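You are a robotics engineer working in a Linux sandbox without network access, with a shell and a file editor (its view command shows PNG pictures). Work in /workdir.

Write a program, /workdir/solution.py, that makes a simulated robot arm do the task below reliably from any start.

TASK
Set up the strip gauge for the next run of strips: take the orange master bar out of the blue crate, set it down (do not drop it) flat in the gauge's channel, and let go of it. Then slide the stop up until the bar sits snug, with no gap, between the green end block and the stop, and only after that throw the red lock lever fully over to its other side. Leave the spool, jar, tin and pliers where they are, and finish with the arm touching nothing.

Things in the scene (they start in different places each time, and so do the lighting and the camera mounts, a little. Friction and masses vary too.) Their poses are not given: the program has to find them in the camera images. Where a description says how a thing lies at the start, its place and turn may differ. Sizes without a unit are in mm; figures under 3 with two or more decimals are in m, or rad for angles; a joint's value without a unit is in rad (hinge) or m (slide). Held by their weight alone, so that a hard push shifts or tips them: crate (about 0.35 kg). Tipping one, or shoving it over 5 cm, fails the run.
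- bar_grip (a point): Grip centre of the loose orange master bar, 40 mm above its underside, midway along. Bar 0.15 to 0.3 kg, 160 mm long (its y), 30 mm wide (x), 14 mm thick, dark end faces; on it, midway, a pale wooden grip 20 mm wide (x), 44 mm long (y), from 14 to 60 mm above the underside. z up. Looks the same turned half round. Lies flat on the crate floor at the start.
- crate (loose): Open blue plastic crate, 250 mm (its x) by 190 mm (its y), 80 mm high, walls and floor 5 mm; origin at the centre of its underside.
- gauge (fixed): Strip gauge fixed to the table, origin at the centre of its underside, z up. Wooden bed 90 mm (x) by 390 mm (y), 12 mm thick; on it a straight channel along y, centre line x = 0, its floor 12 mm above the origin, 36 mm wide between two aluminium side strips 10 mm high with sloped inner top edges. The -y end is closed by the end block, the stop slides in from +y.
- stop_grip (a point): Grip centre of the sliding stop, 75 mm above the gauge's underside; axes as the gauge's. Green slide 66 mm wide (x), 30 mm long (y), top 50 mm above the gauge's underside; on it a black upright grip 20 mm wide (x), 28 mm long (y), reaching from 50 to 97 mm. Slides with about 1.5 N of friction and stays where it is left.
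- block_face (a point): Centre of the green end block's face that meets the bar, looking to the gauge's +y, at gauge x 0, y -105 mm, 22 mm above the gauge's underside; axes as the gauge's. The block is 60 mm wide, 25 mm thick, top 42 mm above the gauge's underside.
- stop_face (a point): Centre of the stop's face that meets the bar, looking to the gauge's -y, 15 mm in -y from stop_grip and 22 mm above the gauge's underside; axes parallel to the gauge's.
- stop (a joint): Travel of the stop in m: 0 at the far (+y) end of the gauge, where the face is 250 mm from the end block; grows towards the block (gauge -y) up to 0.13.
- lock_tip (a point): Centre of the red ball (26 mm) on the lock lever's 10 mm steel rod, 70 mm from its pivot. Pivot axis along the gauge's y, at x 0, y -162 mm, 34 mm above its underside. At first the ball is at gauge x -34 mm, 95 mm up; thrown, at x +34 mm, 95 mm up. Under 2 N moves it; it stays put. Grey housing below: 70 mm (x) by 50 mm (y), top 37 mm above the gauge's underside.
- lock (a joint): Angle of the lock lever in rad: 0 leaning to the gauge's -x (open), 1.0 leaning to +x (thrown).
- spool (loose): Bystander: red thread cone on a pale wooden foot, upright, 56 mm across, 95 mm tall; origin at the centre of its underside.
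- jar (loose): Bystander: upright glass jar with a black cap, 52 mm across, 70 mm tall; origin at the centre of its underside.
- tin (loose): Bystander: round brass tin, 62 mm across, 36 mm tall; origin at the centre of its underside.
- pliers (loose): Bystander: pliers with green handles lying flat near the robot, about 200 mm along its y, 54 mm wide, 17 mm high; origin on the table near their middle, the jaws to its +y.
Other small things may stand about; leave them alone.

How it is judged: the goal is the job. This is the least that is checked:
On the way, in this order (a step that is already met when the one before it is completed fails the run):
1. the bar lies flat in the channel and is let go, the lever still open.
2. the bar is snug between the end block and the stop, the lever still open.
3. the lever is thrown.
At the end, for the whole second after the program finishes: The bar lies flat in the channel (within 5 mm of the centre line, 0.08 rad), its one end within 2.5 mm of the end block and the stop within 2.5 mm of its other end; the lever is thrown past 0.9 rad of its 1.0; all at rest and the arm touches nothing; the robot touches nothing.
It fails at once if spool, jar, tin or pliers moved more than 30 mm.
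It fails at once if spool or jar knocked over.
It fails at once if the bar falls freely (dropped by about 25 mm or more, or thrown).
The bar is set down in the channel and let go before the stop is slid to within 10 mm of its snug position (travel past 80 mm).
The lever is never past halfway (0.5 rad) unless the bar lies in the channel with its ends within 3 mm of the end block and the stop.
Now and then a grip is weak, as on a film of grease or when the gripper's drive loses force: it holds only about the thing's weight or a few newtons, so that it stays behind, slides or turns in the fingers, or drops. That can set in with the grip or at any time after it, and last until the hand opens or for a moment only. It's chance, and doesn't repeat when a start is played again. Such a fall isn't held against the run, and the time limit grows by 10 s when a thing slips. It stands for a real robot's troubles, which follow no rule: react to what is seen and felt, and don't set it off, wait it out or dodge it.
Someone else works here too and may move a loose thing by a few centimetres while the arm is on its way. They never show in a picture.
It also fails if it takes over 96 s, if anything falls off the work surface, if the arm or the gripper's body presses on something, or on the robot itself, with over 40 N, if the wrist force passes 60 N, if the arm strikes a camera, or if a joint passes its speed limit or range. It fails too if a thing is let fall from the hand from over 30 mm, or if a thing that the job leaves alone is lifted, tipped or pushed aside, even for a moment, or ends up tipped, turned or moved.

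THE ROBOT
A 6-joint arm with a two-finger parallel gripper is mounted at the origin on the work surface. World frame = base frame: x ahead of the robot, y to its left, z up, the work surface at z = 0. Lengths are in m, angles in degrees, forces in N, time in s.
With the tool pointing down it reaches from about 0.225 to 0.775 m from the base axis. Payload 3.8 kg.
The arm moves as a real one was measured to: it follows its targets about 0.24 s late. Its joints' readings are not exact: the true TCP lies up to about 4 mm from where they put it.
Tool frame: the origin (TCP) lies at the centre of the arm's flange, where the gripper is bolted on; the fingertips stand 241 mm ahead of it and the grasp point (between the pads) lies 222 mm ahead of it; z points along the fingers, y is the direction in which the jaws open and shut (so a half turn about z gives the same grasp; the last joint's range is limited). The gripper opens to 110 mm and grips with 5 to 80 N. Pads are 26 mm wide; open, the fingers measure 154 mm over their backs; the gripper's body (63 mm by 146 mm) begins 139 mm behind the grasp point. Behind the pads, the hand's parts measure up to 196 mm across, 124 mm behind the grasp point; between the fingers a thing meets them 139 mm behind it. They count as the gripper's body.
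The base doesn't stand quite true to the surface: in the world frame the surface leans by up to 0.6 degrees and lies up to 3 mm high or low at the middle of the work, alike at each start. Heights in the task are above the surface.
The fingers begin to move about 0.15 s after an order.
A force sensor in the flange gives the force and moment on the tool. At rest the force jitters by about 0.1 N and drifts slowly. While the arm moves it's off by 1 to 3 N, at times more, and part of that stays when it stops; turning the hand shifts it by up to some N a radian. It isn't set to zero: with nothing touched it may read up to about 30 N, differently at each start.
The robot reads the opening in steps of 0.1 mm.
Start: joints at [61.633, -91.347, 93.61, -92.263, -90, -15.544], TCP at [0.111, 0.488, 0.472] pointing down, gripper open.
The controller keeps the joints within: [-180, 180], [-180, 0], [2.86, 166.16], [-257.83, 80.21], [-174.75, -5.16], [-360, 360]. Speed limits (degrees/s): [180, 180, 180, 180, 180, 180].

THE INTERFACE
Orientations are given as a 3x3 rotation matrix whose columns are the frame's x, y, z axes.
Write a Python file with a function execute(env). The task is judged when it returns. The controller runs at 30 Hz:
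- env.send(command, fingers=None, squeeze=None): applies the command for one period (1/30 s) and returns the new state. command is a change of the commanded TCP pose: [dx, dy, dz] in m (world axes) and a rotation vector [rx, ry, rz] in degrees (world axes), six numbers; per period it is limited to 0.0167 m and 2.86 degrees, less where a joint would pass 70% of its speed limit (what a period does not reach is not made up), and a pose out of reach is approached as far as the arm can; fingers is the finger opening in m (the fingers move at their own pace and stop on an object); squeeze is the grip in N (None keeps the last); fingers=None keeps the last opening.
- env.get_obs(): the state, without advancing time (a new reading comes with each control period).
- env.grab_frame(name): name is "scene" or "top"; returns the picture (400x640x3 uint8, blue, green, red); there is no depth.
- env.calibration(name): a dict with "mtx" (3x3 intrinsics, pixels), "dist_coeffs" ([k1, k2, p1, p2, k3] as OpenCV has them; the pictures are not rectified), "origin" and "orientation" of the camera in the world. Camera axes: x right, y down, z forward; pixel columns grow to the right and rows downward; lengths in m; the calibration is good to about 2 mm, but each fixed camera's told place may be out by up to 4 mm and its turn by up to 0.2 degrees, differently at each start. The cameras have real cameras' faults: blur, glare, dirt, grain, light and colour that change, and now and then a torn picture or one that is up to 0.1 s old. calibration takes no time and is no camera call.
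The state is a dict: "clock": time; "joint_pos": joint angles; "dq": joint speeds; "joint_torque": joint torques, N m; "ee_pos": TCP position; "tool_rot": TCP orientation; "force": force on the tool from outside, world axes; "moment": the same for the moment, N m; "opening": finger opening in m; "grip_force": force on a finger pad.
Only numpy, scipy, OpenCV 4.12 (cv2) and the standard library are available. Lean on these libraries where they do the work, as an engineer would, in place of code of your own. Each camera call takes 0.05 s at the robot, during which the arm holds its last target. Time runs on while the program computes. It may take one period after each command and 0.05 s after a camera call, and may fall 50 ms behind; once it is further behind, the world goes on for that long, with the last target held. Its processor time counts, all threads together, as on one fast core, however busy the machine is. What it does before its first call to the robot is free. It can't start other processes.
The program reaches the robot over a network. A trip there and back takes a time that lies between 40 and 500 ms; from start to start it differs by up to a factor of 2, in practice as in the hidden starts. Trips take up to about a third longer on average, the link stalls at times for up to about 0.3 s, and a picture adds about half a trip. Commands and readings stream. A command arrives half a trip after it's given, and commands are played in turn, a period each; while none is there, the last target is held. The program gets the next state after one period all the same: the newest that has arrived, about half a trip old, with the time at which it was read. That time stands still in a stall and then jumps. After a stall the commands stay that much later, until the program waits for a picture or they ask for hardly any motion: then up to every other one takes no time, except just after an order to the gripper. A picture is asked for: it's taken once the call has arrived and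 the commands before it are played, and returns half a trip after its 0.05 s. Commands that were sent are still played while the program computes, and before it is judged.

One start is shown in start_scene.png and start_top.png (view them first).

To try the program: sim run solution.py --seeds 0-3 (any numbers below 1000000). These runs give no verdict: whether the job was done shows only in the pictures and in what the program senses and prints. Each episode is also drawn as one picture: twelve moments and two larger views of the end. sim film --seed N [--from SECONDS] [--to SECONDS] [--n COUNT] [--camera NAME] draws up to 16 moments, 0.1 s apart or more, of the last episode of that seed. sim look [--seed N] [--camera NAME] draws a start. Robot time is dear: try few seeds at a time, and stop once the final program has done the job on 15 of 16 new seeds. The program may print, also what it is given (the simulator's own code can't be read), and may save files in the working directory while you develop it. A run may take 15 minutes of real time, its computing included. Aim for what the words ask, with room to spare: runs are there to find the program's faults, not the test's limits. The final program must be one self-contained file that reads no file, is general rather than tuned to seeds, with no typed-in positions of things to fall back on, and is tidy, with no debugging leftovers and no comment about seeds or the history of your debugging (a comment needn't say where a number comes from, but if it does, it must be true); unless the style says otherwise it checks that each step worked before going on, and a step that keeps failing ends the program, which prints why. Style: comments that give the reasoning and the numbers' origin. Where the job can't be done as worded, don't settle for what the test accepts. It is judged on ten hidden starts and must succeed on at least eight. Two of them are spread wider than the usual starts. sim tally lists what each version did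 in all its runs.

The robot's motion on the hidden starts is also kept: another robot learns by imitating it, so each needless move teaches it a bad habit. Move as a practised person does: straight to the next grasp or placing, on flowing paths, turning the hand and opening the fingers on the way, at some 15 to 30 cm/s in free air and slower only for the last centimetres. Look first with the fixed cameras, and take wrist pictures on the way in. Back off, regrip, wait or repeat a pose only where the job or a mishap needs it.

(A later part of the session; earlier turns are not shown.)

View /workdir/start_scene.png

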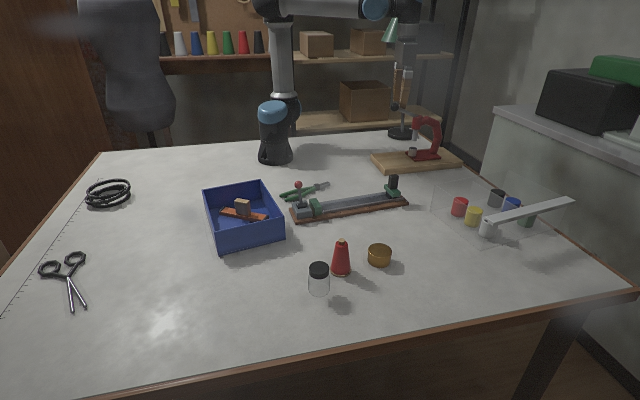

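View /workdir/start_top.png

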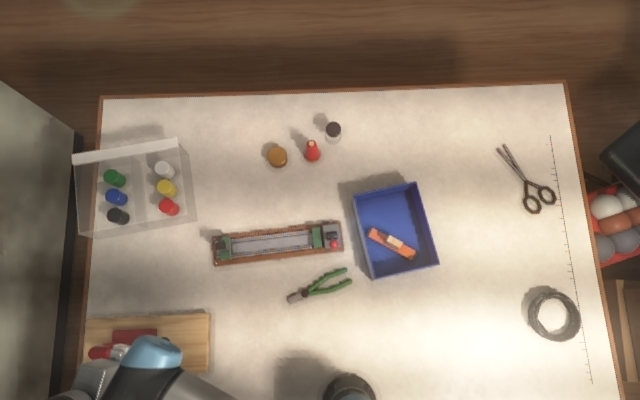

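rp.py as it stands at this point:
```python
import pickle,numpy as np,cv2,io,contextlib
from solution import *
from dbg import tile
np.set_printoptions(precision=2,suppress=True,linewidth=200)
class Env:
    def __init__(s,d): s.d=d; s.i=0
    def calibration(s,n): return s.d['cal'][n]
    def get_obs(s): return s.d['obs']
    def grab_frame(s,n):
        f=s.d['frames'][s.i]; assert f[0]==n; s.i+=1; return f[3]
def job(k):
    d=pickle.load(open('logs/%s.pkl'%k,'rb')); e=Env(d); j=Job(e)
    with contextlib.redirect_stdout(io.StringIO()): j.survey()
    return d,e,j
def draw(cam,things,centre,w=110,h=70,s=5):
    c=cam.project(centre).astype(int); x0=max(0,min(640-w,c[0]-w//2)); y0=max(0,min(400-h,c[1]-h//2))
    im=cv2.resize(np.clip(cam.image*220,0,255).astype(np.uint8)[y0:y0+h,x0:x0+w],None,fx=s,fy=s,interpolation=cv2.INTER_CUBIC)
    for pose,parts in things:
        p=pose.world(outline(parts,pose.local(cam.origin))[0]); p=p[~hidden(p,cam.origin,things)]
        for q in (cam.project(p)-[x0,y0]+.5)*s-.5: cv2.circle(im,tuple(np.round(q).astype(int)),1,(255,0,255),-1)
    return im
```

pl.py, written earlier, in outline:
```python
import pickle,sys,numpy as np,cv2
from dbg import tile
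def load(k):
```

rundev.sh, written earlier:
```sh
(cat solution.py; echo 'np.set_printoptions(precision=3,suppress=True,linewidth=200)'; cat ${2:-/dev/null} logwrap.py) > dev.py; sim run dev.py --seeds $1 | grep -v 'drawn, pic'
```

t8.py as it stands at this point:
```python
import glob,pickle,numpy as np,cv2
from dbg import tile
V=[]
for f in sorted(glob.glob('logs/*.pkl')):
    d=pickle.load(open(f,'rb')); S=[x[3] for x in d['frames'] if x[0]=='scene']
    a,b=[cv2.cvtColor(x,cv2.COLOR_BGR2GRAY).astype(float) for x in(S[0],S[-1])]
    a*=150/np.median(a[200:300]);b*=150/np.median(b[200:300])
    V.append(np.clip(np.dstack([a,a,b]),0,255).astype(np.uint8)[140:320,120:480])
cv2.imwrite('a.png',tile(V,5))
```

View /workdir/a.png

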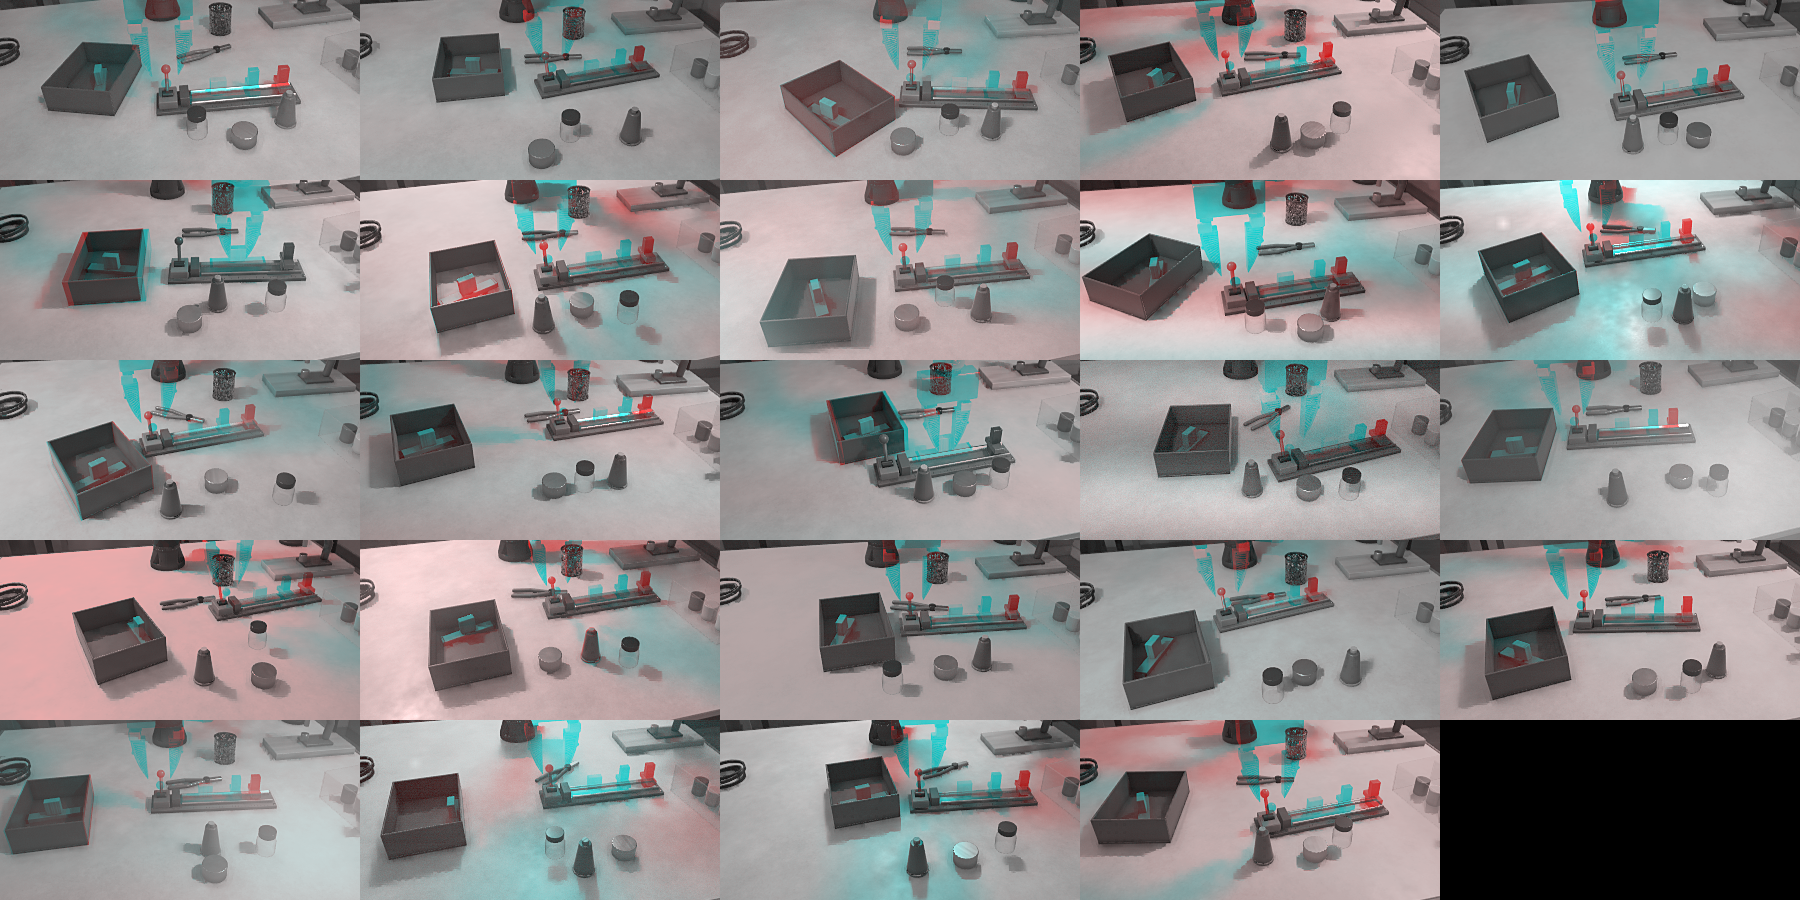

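```bash
cd /workdir; cat > t9.py <<'E'
from rp import *
from pl import load
import glob
for f in sorted(glob.glob('logs/*.pkl')):
    k=f[5:-4]
    if k in('0.2602','0.2735'): continue
    d,e,j=job(k); L=load(k); e.i=max(i for i,f in enumerate(d['frames']) if f[0]=='scene')
    c0=align([j.scene],j.crate,CRATE,x=.01,y=.01,yaw=.05)[0]; j.scene.look(); c1=align([j.scene],j.crate,CRATE,x=.01,y=.01,yaw=.05)[0]
    n0=d['frames'][2][1]; n1=np.argmax(L['gf']>1)
    ends=np.array([120,90])-abs(j.crate.local(j.bar.world(corners((np.array([-.015,-.08,0]),np.array([.015,.08,0.01])))))[:,:2]*1e3).max(0)
    print(k,'crate moved %.1f'%(np.linalg.norm(c1.pos-c0.pos)*1e3),'bar-wall %.0f'%ends.min(),'M descent %.2f'%abs(L['M'][n0+5:n1-2]-L['M'][n0+5]).max(),'M close/lift %.2f'%abs(L['M'][n1-2:n1+30]-L['M'][n0+5]).max())
E
python3 t9.py
cat > inj_mix.py <<'E'
_survey=Job.survey; _carry=Job.carry_bar; _aim=Job.aim; _push=Job.push_stop; _throw=Job.throw_lever; _st=set()
def once(k):
    r=k not in _st; _st.add(k); return r
def survey(self):
    _survey(self); self.h=int(self.top.origin[0]*1e6); a=self.h%360*np.pi/180; d=.035*np.array([np.cos(a),np.sin(a),0]); print('INJ moved',-d)
    s=self.scene.project(self.bar.pos+d+.03*UP)-self.scene.project(self.bar.pos+.03*UP)
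    self.scene.image=cv2.warpAffine(self.scene.image,np.float32([[1,0,s[0]],[0,1,s[1]]]),(640,400))
    self.bar=Pose(self.bar.pos+d,self.bar.yaw); self.crate=Pose(self.crate.pos+d,self.crate.yaw)
def carry(self):
    if once('c'):
        arm=self.arm; z=arm.target.pos[2]+[.015,.06,.08][self.h%3]; firm=arm.firm; print('INJ weak at',z)
        def f():
            if arm.target.pos[2]>z: arm.firm=firm; return False
            return firm()
        arm.firm=f
    return _carry(self)
def aim(self,seat):
    s=_aim(self,seat)
    if once('a'):
        dx=[6,-6,10,-10][self.h%4]; print('INJ release on strip',dx); s=Pose(s.pos+dx*MM*self.gauge.rot[:,0]+UP*(.008 if abs(dx)<7 else .0105),s.yaw,roll=s.roll)
    return s
def cut(arm,n):
    step=arm.step; c=[0]
    def st(p):
        c[0]+=1
        if c[0]==n: arm.fingers=.11; arm.step=step
        step(p)
    arm.step=st
def push(self):
    if once('p') and self.h%2: print('INJ stop let go'); cut(self.arm,10)
    return _push(self)
def throw(self):
    if self.h%2==0:
        print('INJ ball let go'); self.arm.gripped(BALL); cut(self.arm,[8,16][self.h//2%2])
    return _throw(self)
Job.survey,Job.carry_bar,Job.aim,Job.push_stop,Job.throw_lever=survey,carry,aim,push,throw
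E
bash rundev.sh 32-36 inj_mix.py
```

```text
0.2480 crate moved 0.2 bar-wall 39 M descent 0.02 M close/lift 1.20
0.2558 crate moved 0.1 bar-wall -1 M descent 0.03 M close/lift 0.53
0.2576 crate moved 2.5 bar-wall 24 M descent 0.02 M close/lift 0.40
0.2586 crate moved 0.6 bar-wall 8 M descent 0.02 M close/lift 1.01
0.2596 crate moved 0.1 bar-wall 33 M descent 0.02 M close/lift 2.51
0.2603 crate moved 1.3 bar-wall 2 M descent 0.02 M close/lift 2.33
0.2619 crate moved 0.2 bar-wall 19 M descent 0.02 M close/lift 0.43
0.2645 crate moved 0.3 bar-wall 22 M descent 0.02 M close/lift 0.48
0.2696 crate moved 1.1 bar-wall -1 M descent 0.02 M close/lift 0.41
0.2702 crate moved 3.3 bar-wall 0 M descent 0.03 M close/lift 0.41
0.2725 crate moved 0.2 bar-wall 1 M descent 0.04 M close/lift 1.53
0.2810 crate moved 0.1 bar-wall 17 M descent 0.02 M close/lift 1.91
0.2815 crate moved 1.1 bar-wall 3 M descent 0.02 M close/lift 0.43
0.2816 crate moved 0.5 bar-wall 5 M descent 0.02 M close/lift 1.02
0.2818 crate moved 0.5 bar-wall 6 M descent 0.02 M close/lift 0.50
0.2821 crate moved 0.1 bar-wall 12 M descent 0.01 M close/lift 1.32
0.2822 crate moved 0.1 bar-wall 5 M descent 0.02 M close/lift 0.35
0.2838 crate moved 0.1 bar-wall 12 M descent 0.02 M close/lift 1.11
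0.2847 crate moved 3.6 bar-wall -0 M descent 0.01 M close/lift 1.29
0.2876 crate moved 0.6 bar-wall 6 M descent 0.02 M close/lift 1.73
0.2878 crate moved 0.6 bar-wall 6 M descent 0.03 M close/lift 0.64
0.2888 crate moved 0.2 bar-wall 36 M descent 0.03 M close/lift 1.53
seed 32: ran (49.98 s, 0.89 s of it while the program computed)
  peaks (forces smoothed over 0.04 s; joint_speed as a share of its limit): {'wrist_N': 19.25, 'joint_speed': 0.43}
  printed:
    DBG survey [ 0.562  0.201  0.002 -0.075  0.     0.   ] 0.01821899996437098 [ 0.681 -0.202  0.008  1.464  0.     0.   ] 0.45188108335859956 0.2003488110517754 0.3984985120147136 0.6626799245799144
    INJ moved [ 0.002 -0.035 -0.   ]
    DBG confirm [ 1.759  2.399  0.    29.151  0.     0.   ] 0.7374537724465359 0.19874482281489886
    DBG moved [  2.731 -35.146   0.     39.43    0.      0.   ] 0.7511494650939792
    INJ weak at 0.06597387276245915
    The grip on the bar did not hold.
    DBG aim [-0.     0.09  -0.591] 0.5410354841404114
    DBG aim2 [-1.492  0.476 -0.   ]
    INJ release on strip -6
    DBG land -0.0975184780490912 [ 0.281 -0.431  4.141]
    DBG support 0.5397538200553332
    DBG seated [ -1.433 -14.222  15.187] -0.00031047717717269663 -0.0031112202075976505 0.18681648247526997
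    The bar does not seem to lie flat in the channel.
    DBG relocate [ 0.553  0.188  0.016 -0.071 -0.005  0.26 ] [np.float64(0.45), np.float64(0.46), np.float64(0.43), np.float64(0.43), np.float64(0.19), np.float64(0.4), np.float64(0.34), np.float64(0.25), np.float64(0.25), np.float64(0.26)]
    DBG travel 17.09151509086387 0.31637679365439414
    DBG seated [ -7.696 -13.293  13.34 ] 0.004129645869647813 -0.005298399041633149 0.26022575718429747
    DBG confirm [ 0.175 -0.094  0.    -1.879  0.     0.   ] 0.6134750372757353 0.6436049283088245
    DBG aim [0.    0.197 1.421] 0.6064202410630404
    DBG aim2 [-3.357  1.067 -0.   ]
    DBG land -3.2445047105914004 [-2.099  0.677  4.194]
    DBG support 0.6633108748825626
    DBG seated [  0.699 -14.312   9.401] -0.00028844201832356475 -0.0006210346389913274 0.015384417547763794
    INJ stop let go
    DBG snug False -8.743573809889732 0.11003199999999999 1.067346566764217
    DBG travel 57.29880840043799 0.3454020992234432
    The bar is not yet snug.
    DBG snug True -0.669932266059914 0.027351999999999998 1.067346566764217
    DBG travel 90.06682390997618 0.33707410887923966
    DBG angle 1.0
    Done: the bar is snug in the gauge and the lever is thrown.
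    log 0.2751
seed 33: ran (57.14 s, 0.92 s of it while the program computed)
  peaks (forces smoothed over 0.04 s; joint_speed as a share of its limit): {'wrist_N': 17.53, 'joint_speed': 0.43}
  printed:
    DBG survey [ 0.604  0.165  0.003 -0.107  0.     0.   ] 0.0035449163808617015 [ 0.608 -0.195  0.007 -1.124  0.     0.   ] 0.489061705172859 0.23170234768811346 0.4750925952556297 0.809319362670788
    INJ moved [-0.005 -0.035 -0.   ]
    DBG confirm [ 2.288 -3.719  0.    12.431  0.     0.   ] 0.792163344021174 0.19595393675307543
    DBG moved [ -4.669 -34.852   0.     13.605   0.      0.   ] 0.6922038307418114
    INJ weak at 0.11044939793220071
    The grip on the bar did not hold.
    DBG aim [-0.     0.152 -1.863] 0.5143555355592556
    DBG aim2 [-0.288  0.15  -0.   ]
    INJ release on strip 10
    DBG land 1.3708921111310195 [-1.387  1.382  4.103]
    DBG support 0.35898666552344527
    DBG seated [ -2.965 -23.4    20.587] -0.0007035069677385763 -0.0026687376058507246 -0.022944684927897897
    The bar does not seem to lie flat in the channel.
    DBG relocate [ 0.605  0.149  0.029  3.024 -0.004  1.347] [np.float64(0.41), np.float64(0.4), np.float64(0.39), np.float64(0.39), np.float64(0.32), np.float64(0.54), np.float64(0.53), np.float64(0.52), np.float64(0.35), np.float64(0.34)]
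    DBG travel 5.344911141072507 0.336075121886419
    DBG seated [  3.22  -15.83   25.986] -0.010261682082042256 -0.0040803448215134125 1.346978958284182
    DBG confirm [ 0.164 -0.051  0.     5.023  0.     0.   ] 0.5868205508944251 0.5726873076231538
    DBG aim [-0.    -0.912  0.446] 0.4619444209346424
    DBG aim2 [-0.    -0.912  0.446]
    DBG land -2.285446994547677 [-0.792 -0.83   4.624]
    DBG support 0.7172125765287983
    DBG seated [  1.153 -16.713   8.177] -0.0008828389595085806 0.005005034985157983 0.2230693383113424
    The bar does not seem to lie flat in the channel.
    DBG relocate [ 0.603  0.149  0.012 -0.117  0.005  0.033] [np.float64(0.55), np.float64(0.55), np.float64(0.55), np.float64(0.29), np.float64(0.29), np.float64(0.39), np.float64(0.37), np.float64(0.33), np.float64(0.33), np.float64(0.34)]
    DBG travel 6.0172926438703405 0.3301826673820751
    DBG seated [  1.177 -15.739   8.801] -0.009196838375001626 0.004627334705433821 0.03283972808009266
    DBG snug True 0.3155701635168829 0.027351999999999998 -0.9121118171491235
    DBG travel 90.238623506177 0.313202627546925
    INJ ball let go
    DBG angle 0.42
    The lever is not fully over.
    DBG angle 1.0
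    Done: the bar is snug in the gauge and the lever is thrown.
    log 0.2805
seed 34: ran (50.53 s, 0.65 s of it while the program computed)
  peaks (forces smoothed over 0.04 s; joint_speed as a share of its limit): {'wrist_N': 16.6, 'joint_speed': 0.47}
  printed:
    DBG survey [ 0.504  0.178  0.002 -0.041  0.     0.   ] 0.00902195767399893 [ 0.539 -0.173  0.007  1.295  0.     0.   ] 0.447101420204405 0.20765669648603027 0.5143889343714615 0.7019064764470959
    INJ moved [ 0.012  0.033 -0.   ]
    DBG confirm [-0.529  5.222  0.    -2.973  0.     0.   ] 0.7864302105725324 0.1506583881012611
    DBG moved [ 12.326  32.947   0.    -16.031   0.      0.   ] 0.77451174522501
    INJ weak at 0.10996616205142273
    The grip on the bar did not hold.
    DBG aim [-0.001 -0.484 -5.198] 0.7319738364158613
    DBG aim2 [ 2.747 -1.016 -0.   ]
    INJ release on strip 10
    DBG land 1.5564937520778366 [-1.906 -0.305  5.949]
    DBG support 0.5091261851807067
    DBG seated [ -2.232 -24.076  18.643] -0.0005721267507228234 0.0002909309956769862 0.014990113872949355
    The bar does not seem to lie flat in the channel.
    DBG relocate [ 0.513  0.161  0.03  -3.188  0.003  1.401] [np.float64(0.41), np.float64(0.41), np.float64(0.41), np.float64(0.4), np.float64(0.4), np.float64(0.61), np.float64(0.61), np.float64(0.6), np.float64(0.6), np.float64(0.34)]
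    DBG travel 10.535704610706308 0.3624992348324064
    DBG seated [  9.424 -16.395  28.21 ] -0.005626376516061349 0.0027276475568833907 1.4005762335480336
    DBG confirm [-0.072 -0.092  0.     2.64   0.     0.   ] 0.6970083912840169 0.6762126962720824
    DBG aim [-0.001 -4.284  0.499] 0.6674462476365965
    DBG aim2 [-0.001 -4.284  0.499]
    DBG land -1.721345335341705 [-0.501 -0.71   4.211]
    DBG support 0.6437211157412416
    DBG seated [  0.806 -13.974   9.246] -0.0003609732231173446 -0.00366868024927611 -0.004317129048712428
    DBG snug True -0.9956472808132959 0.027351999999999998 -4.283656998009683
    DBG travel 89.35897359993257 0.3414534164551474
    INJ ball let go
    DBG angle 0.46
    The lever is not fully over.
    DBG angle 1.0
    Done: the bar is snug in the gauge and the lever is thrown.
    log 0.2620
seed 35: ran (52.79 s, 0.64 s of it while the program computed)
  peaks (forces smoothed over 0.04 s; joint_speed as a share of its limit): {'wrist_N': 20.17, 'joint_speed': 0.31}
  printed:
    DBG survey [0.456 0.097 0.002 0.167 0.    0.   ] 0.010894786312402635 [ 0.509 -0.338  0.007  3.78   0.     0.   ] 0.3837391486090844 0.17821920551889747 0.4073216128263535 0.7262101494681592
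    INJ moved [ 0.031 -0.017 -0.   ]
    DBG confirm [10.144  6.602  0.    -8.729  0.     0.   ] 0.7006713898206922 0.13481239161431158
    DBG moved [ 30.667 -17.099   0.     -1.905   0.      0.   ] 0.6852646899297823
    INJ weak at 0.10960621186041003
    The grip on the bar did not hold.
    DBG aim [-0.    -2.454 -4.857] 0.4640684684634265
    DBG aim2 [ 2.543 -2.479 -0.   ]
    INJ release on strip -10
    DBG land -1.584704958128208 [2.049 0.261 4.062]
    DBG support 0.4144965637668718
    DBG seated [ -1.378 -14.556  16.222] -2.5063957764803746e-05 -0.011602057884324519 0.04140375291115034
    The bar does not seem to lie flat in the channel.
    DBG relocate [ 0.452  0.081  0.015  0.188 -0.021  0.174] [np.float64(0.38), np.float64(0.36), np.float64(0.36), np.float64(0.36), np.float64(0.2), np.float64(0.33), np.float64(0.34), np.float64(0.21), np.float64(0.25), np.float64(0.25)]
    DBG travel 12.731246434114734 0.3170306807900022
    DBG seated [ -6.723 -14.932  13.576] 0.021365243690866453 -0.021095464287728644 0.1743207007807076
    DBG confirm [-0.242  0.095  0.     1.026  0.     0.   ] 0.4661000403590618 0.46253336204594403
    DBG aim [ 0.    -2.124  0.109] 0.4340183666798383
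    DBG aim2 [-2.209 -0.4   -0.   ]
    DBG land 0.005672565345019032 [-1.725  0.351  4.215]
    DBG support 0.4848297072164947
    DBG seated [  0.375 -18.043  10.576] -0.0003100638479338613 -0.006061427931733527 0.0007392086863196937
    INJ stop let go
    DBG snug False -8.696152003420732 0.11003199999999999 -0.3997751677295129
    DBG travel 60.90691713015852 0.22714744499671422
    The bar is not yet snug.
    DBG snug True 2.764461930971351 0.027351999999999998 -0.3997751677295129
    DBG travel 90.79458453673641 0.2222633761831701
    DBG angle 1.0
    Done: the bar is snug in the gauge and the lever is thrown.
    log 0.2766
seed 36: ran (51.23 s, 0.68 s of it while the program computed)
  peaks (forces smoothed over 0.04 s; joint_speed as a share of its limit): {'wrist_N': 20.65, 'joint_speed': 0.45}
  printed:
    DBG survey [ 0.502  0.171  0.002 -0.138  0.     0.   ] 0.025808276093828145 [ 0.51  -0.352  0.007  2.807  0.     0.   ] 0.4323266054473605 0.19904100149323656 0.4662201233231207 0.7336966695973776
    INJ moved [ 0.003  0.035 -0.   ]
    DBG confirm [-9.291 -2.762  0.    10.599  0.     0.   ] 0.8693567759553003 0.22721947084852637
    DBG moved [ 2.852 34.936  0.     2.452  0.     0.   ] 0.8850473802189128
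    INJ weak at 0.10957680218683778
    The grip on the bar did not hold.
    DBG aim [ 0.     1.126 -3.741] 0.7253442856924582
    DBG aim2 [ 1.544  0.438 -0.   ]
    INJ release on strip -6
    DBG land 0.2719085895343254 [ 1.136 -0.275  4.031]
    DBG support 0.5480128098799327
    DBG seated [ -1.338 -16.013  15.71 ] -0.00036668161408215383 -0.0016361307173686683 0.15195708411312023
    The bar does not seem to lie flat in the channel.
    DBG relocate [ 0.495  0.156  0.017 -0.161  0.011  0.266] [np.float64(0.51), np.float64(0.51), np.float64(0.49), np.float64(0.49), np.float64(0.19), np.float64(0.38), np.float64(0.36), np.float64(0.19), np.float64(0.21), np.float64(0.22)]
    DBG travel 27.00737241114296 0.34743654557382725
    DBG seated [ -5.011 -15.65   14.836] -0.022659637781106357 0.010790349446081272 0.2662415303706745
    DBG confirm [-0.095  0.024  0.    -1.426  0.     0.   ] 0.6353613556235491 0.6246011686269834
    DBG aim [ 0.     0.645 -0.716] 0.7262818973714905
    DBG aim2 [-1.486  0.616 -0.   ]
    DBG land -0.09041968885168533 [-0.545 -0.813  4.028]
    DBG support 0.6472548642250756
    DBG seated [  0.496 -16.405   9.823] 0.00025350625986608755 0.006975697730126649 -0.005190964353516736
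    INJ stop let go
    DBG snug False -8.7076777080612 0.11003199999999999 0.6160777826849069
    DBG travel 59.23790214553934 0.32736848705437577
    The bar is not yet snug.
    DBG snug True 1.3724765224185131 0.027351999999999998 0.6160777826849069
    DBG travel 89.66302663199312 0.3483062720702702
    DBG angle 1.02
    Done: the bar is snug in the gauge and the lever is thrown.
    log 0.2785
5 run
```

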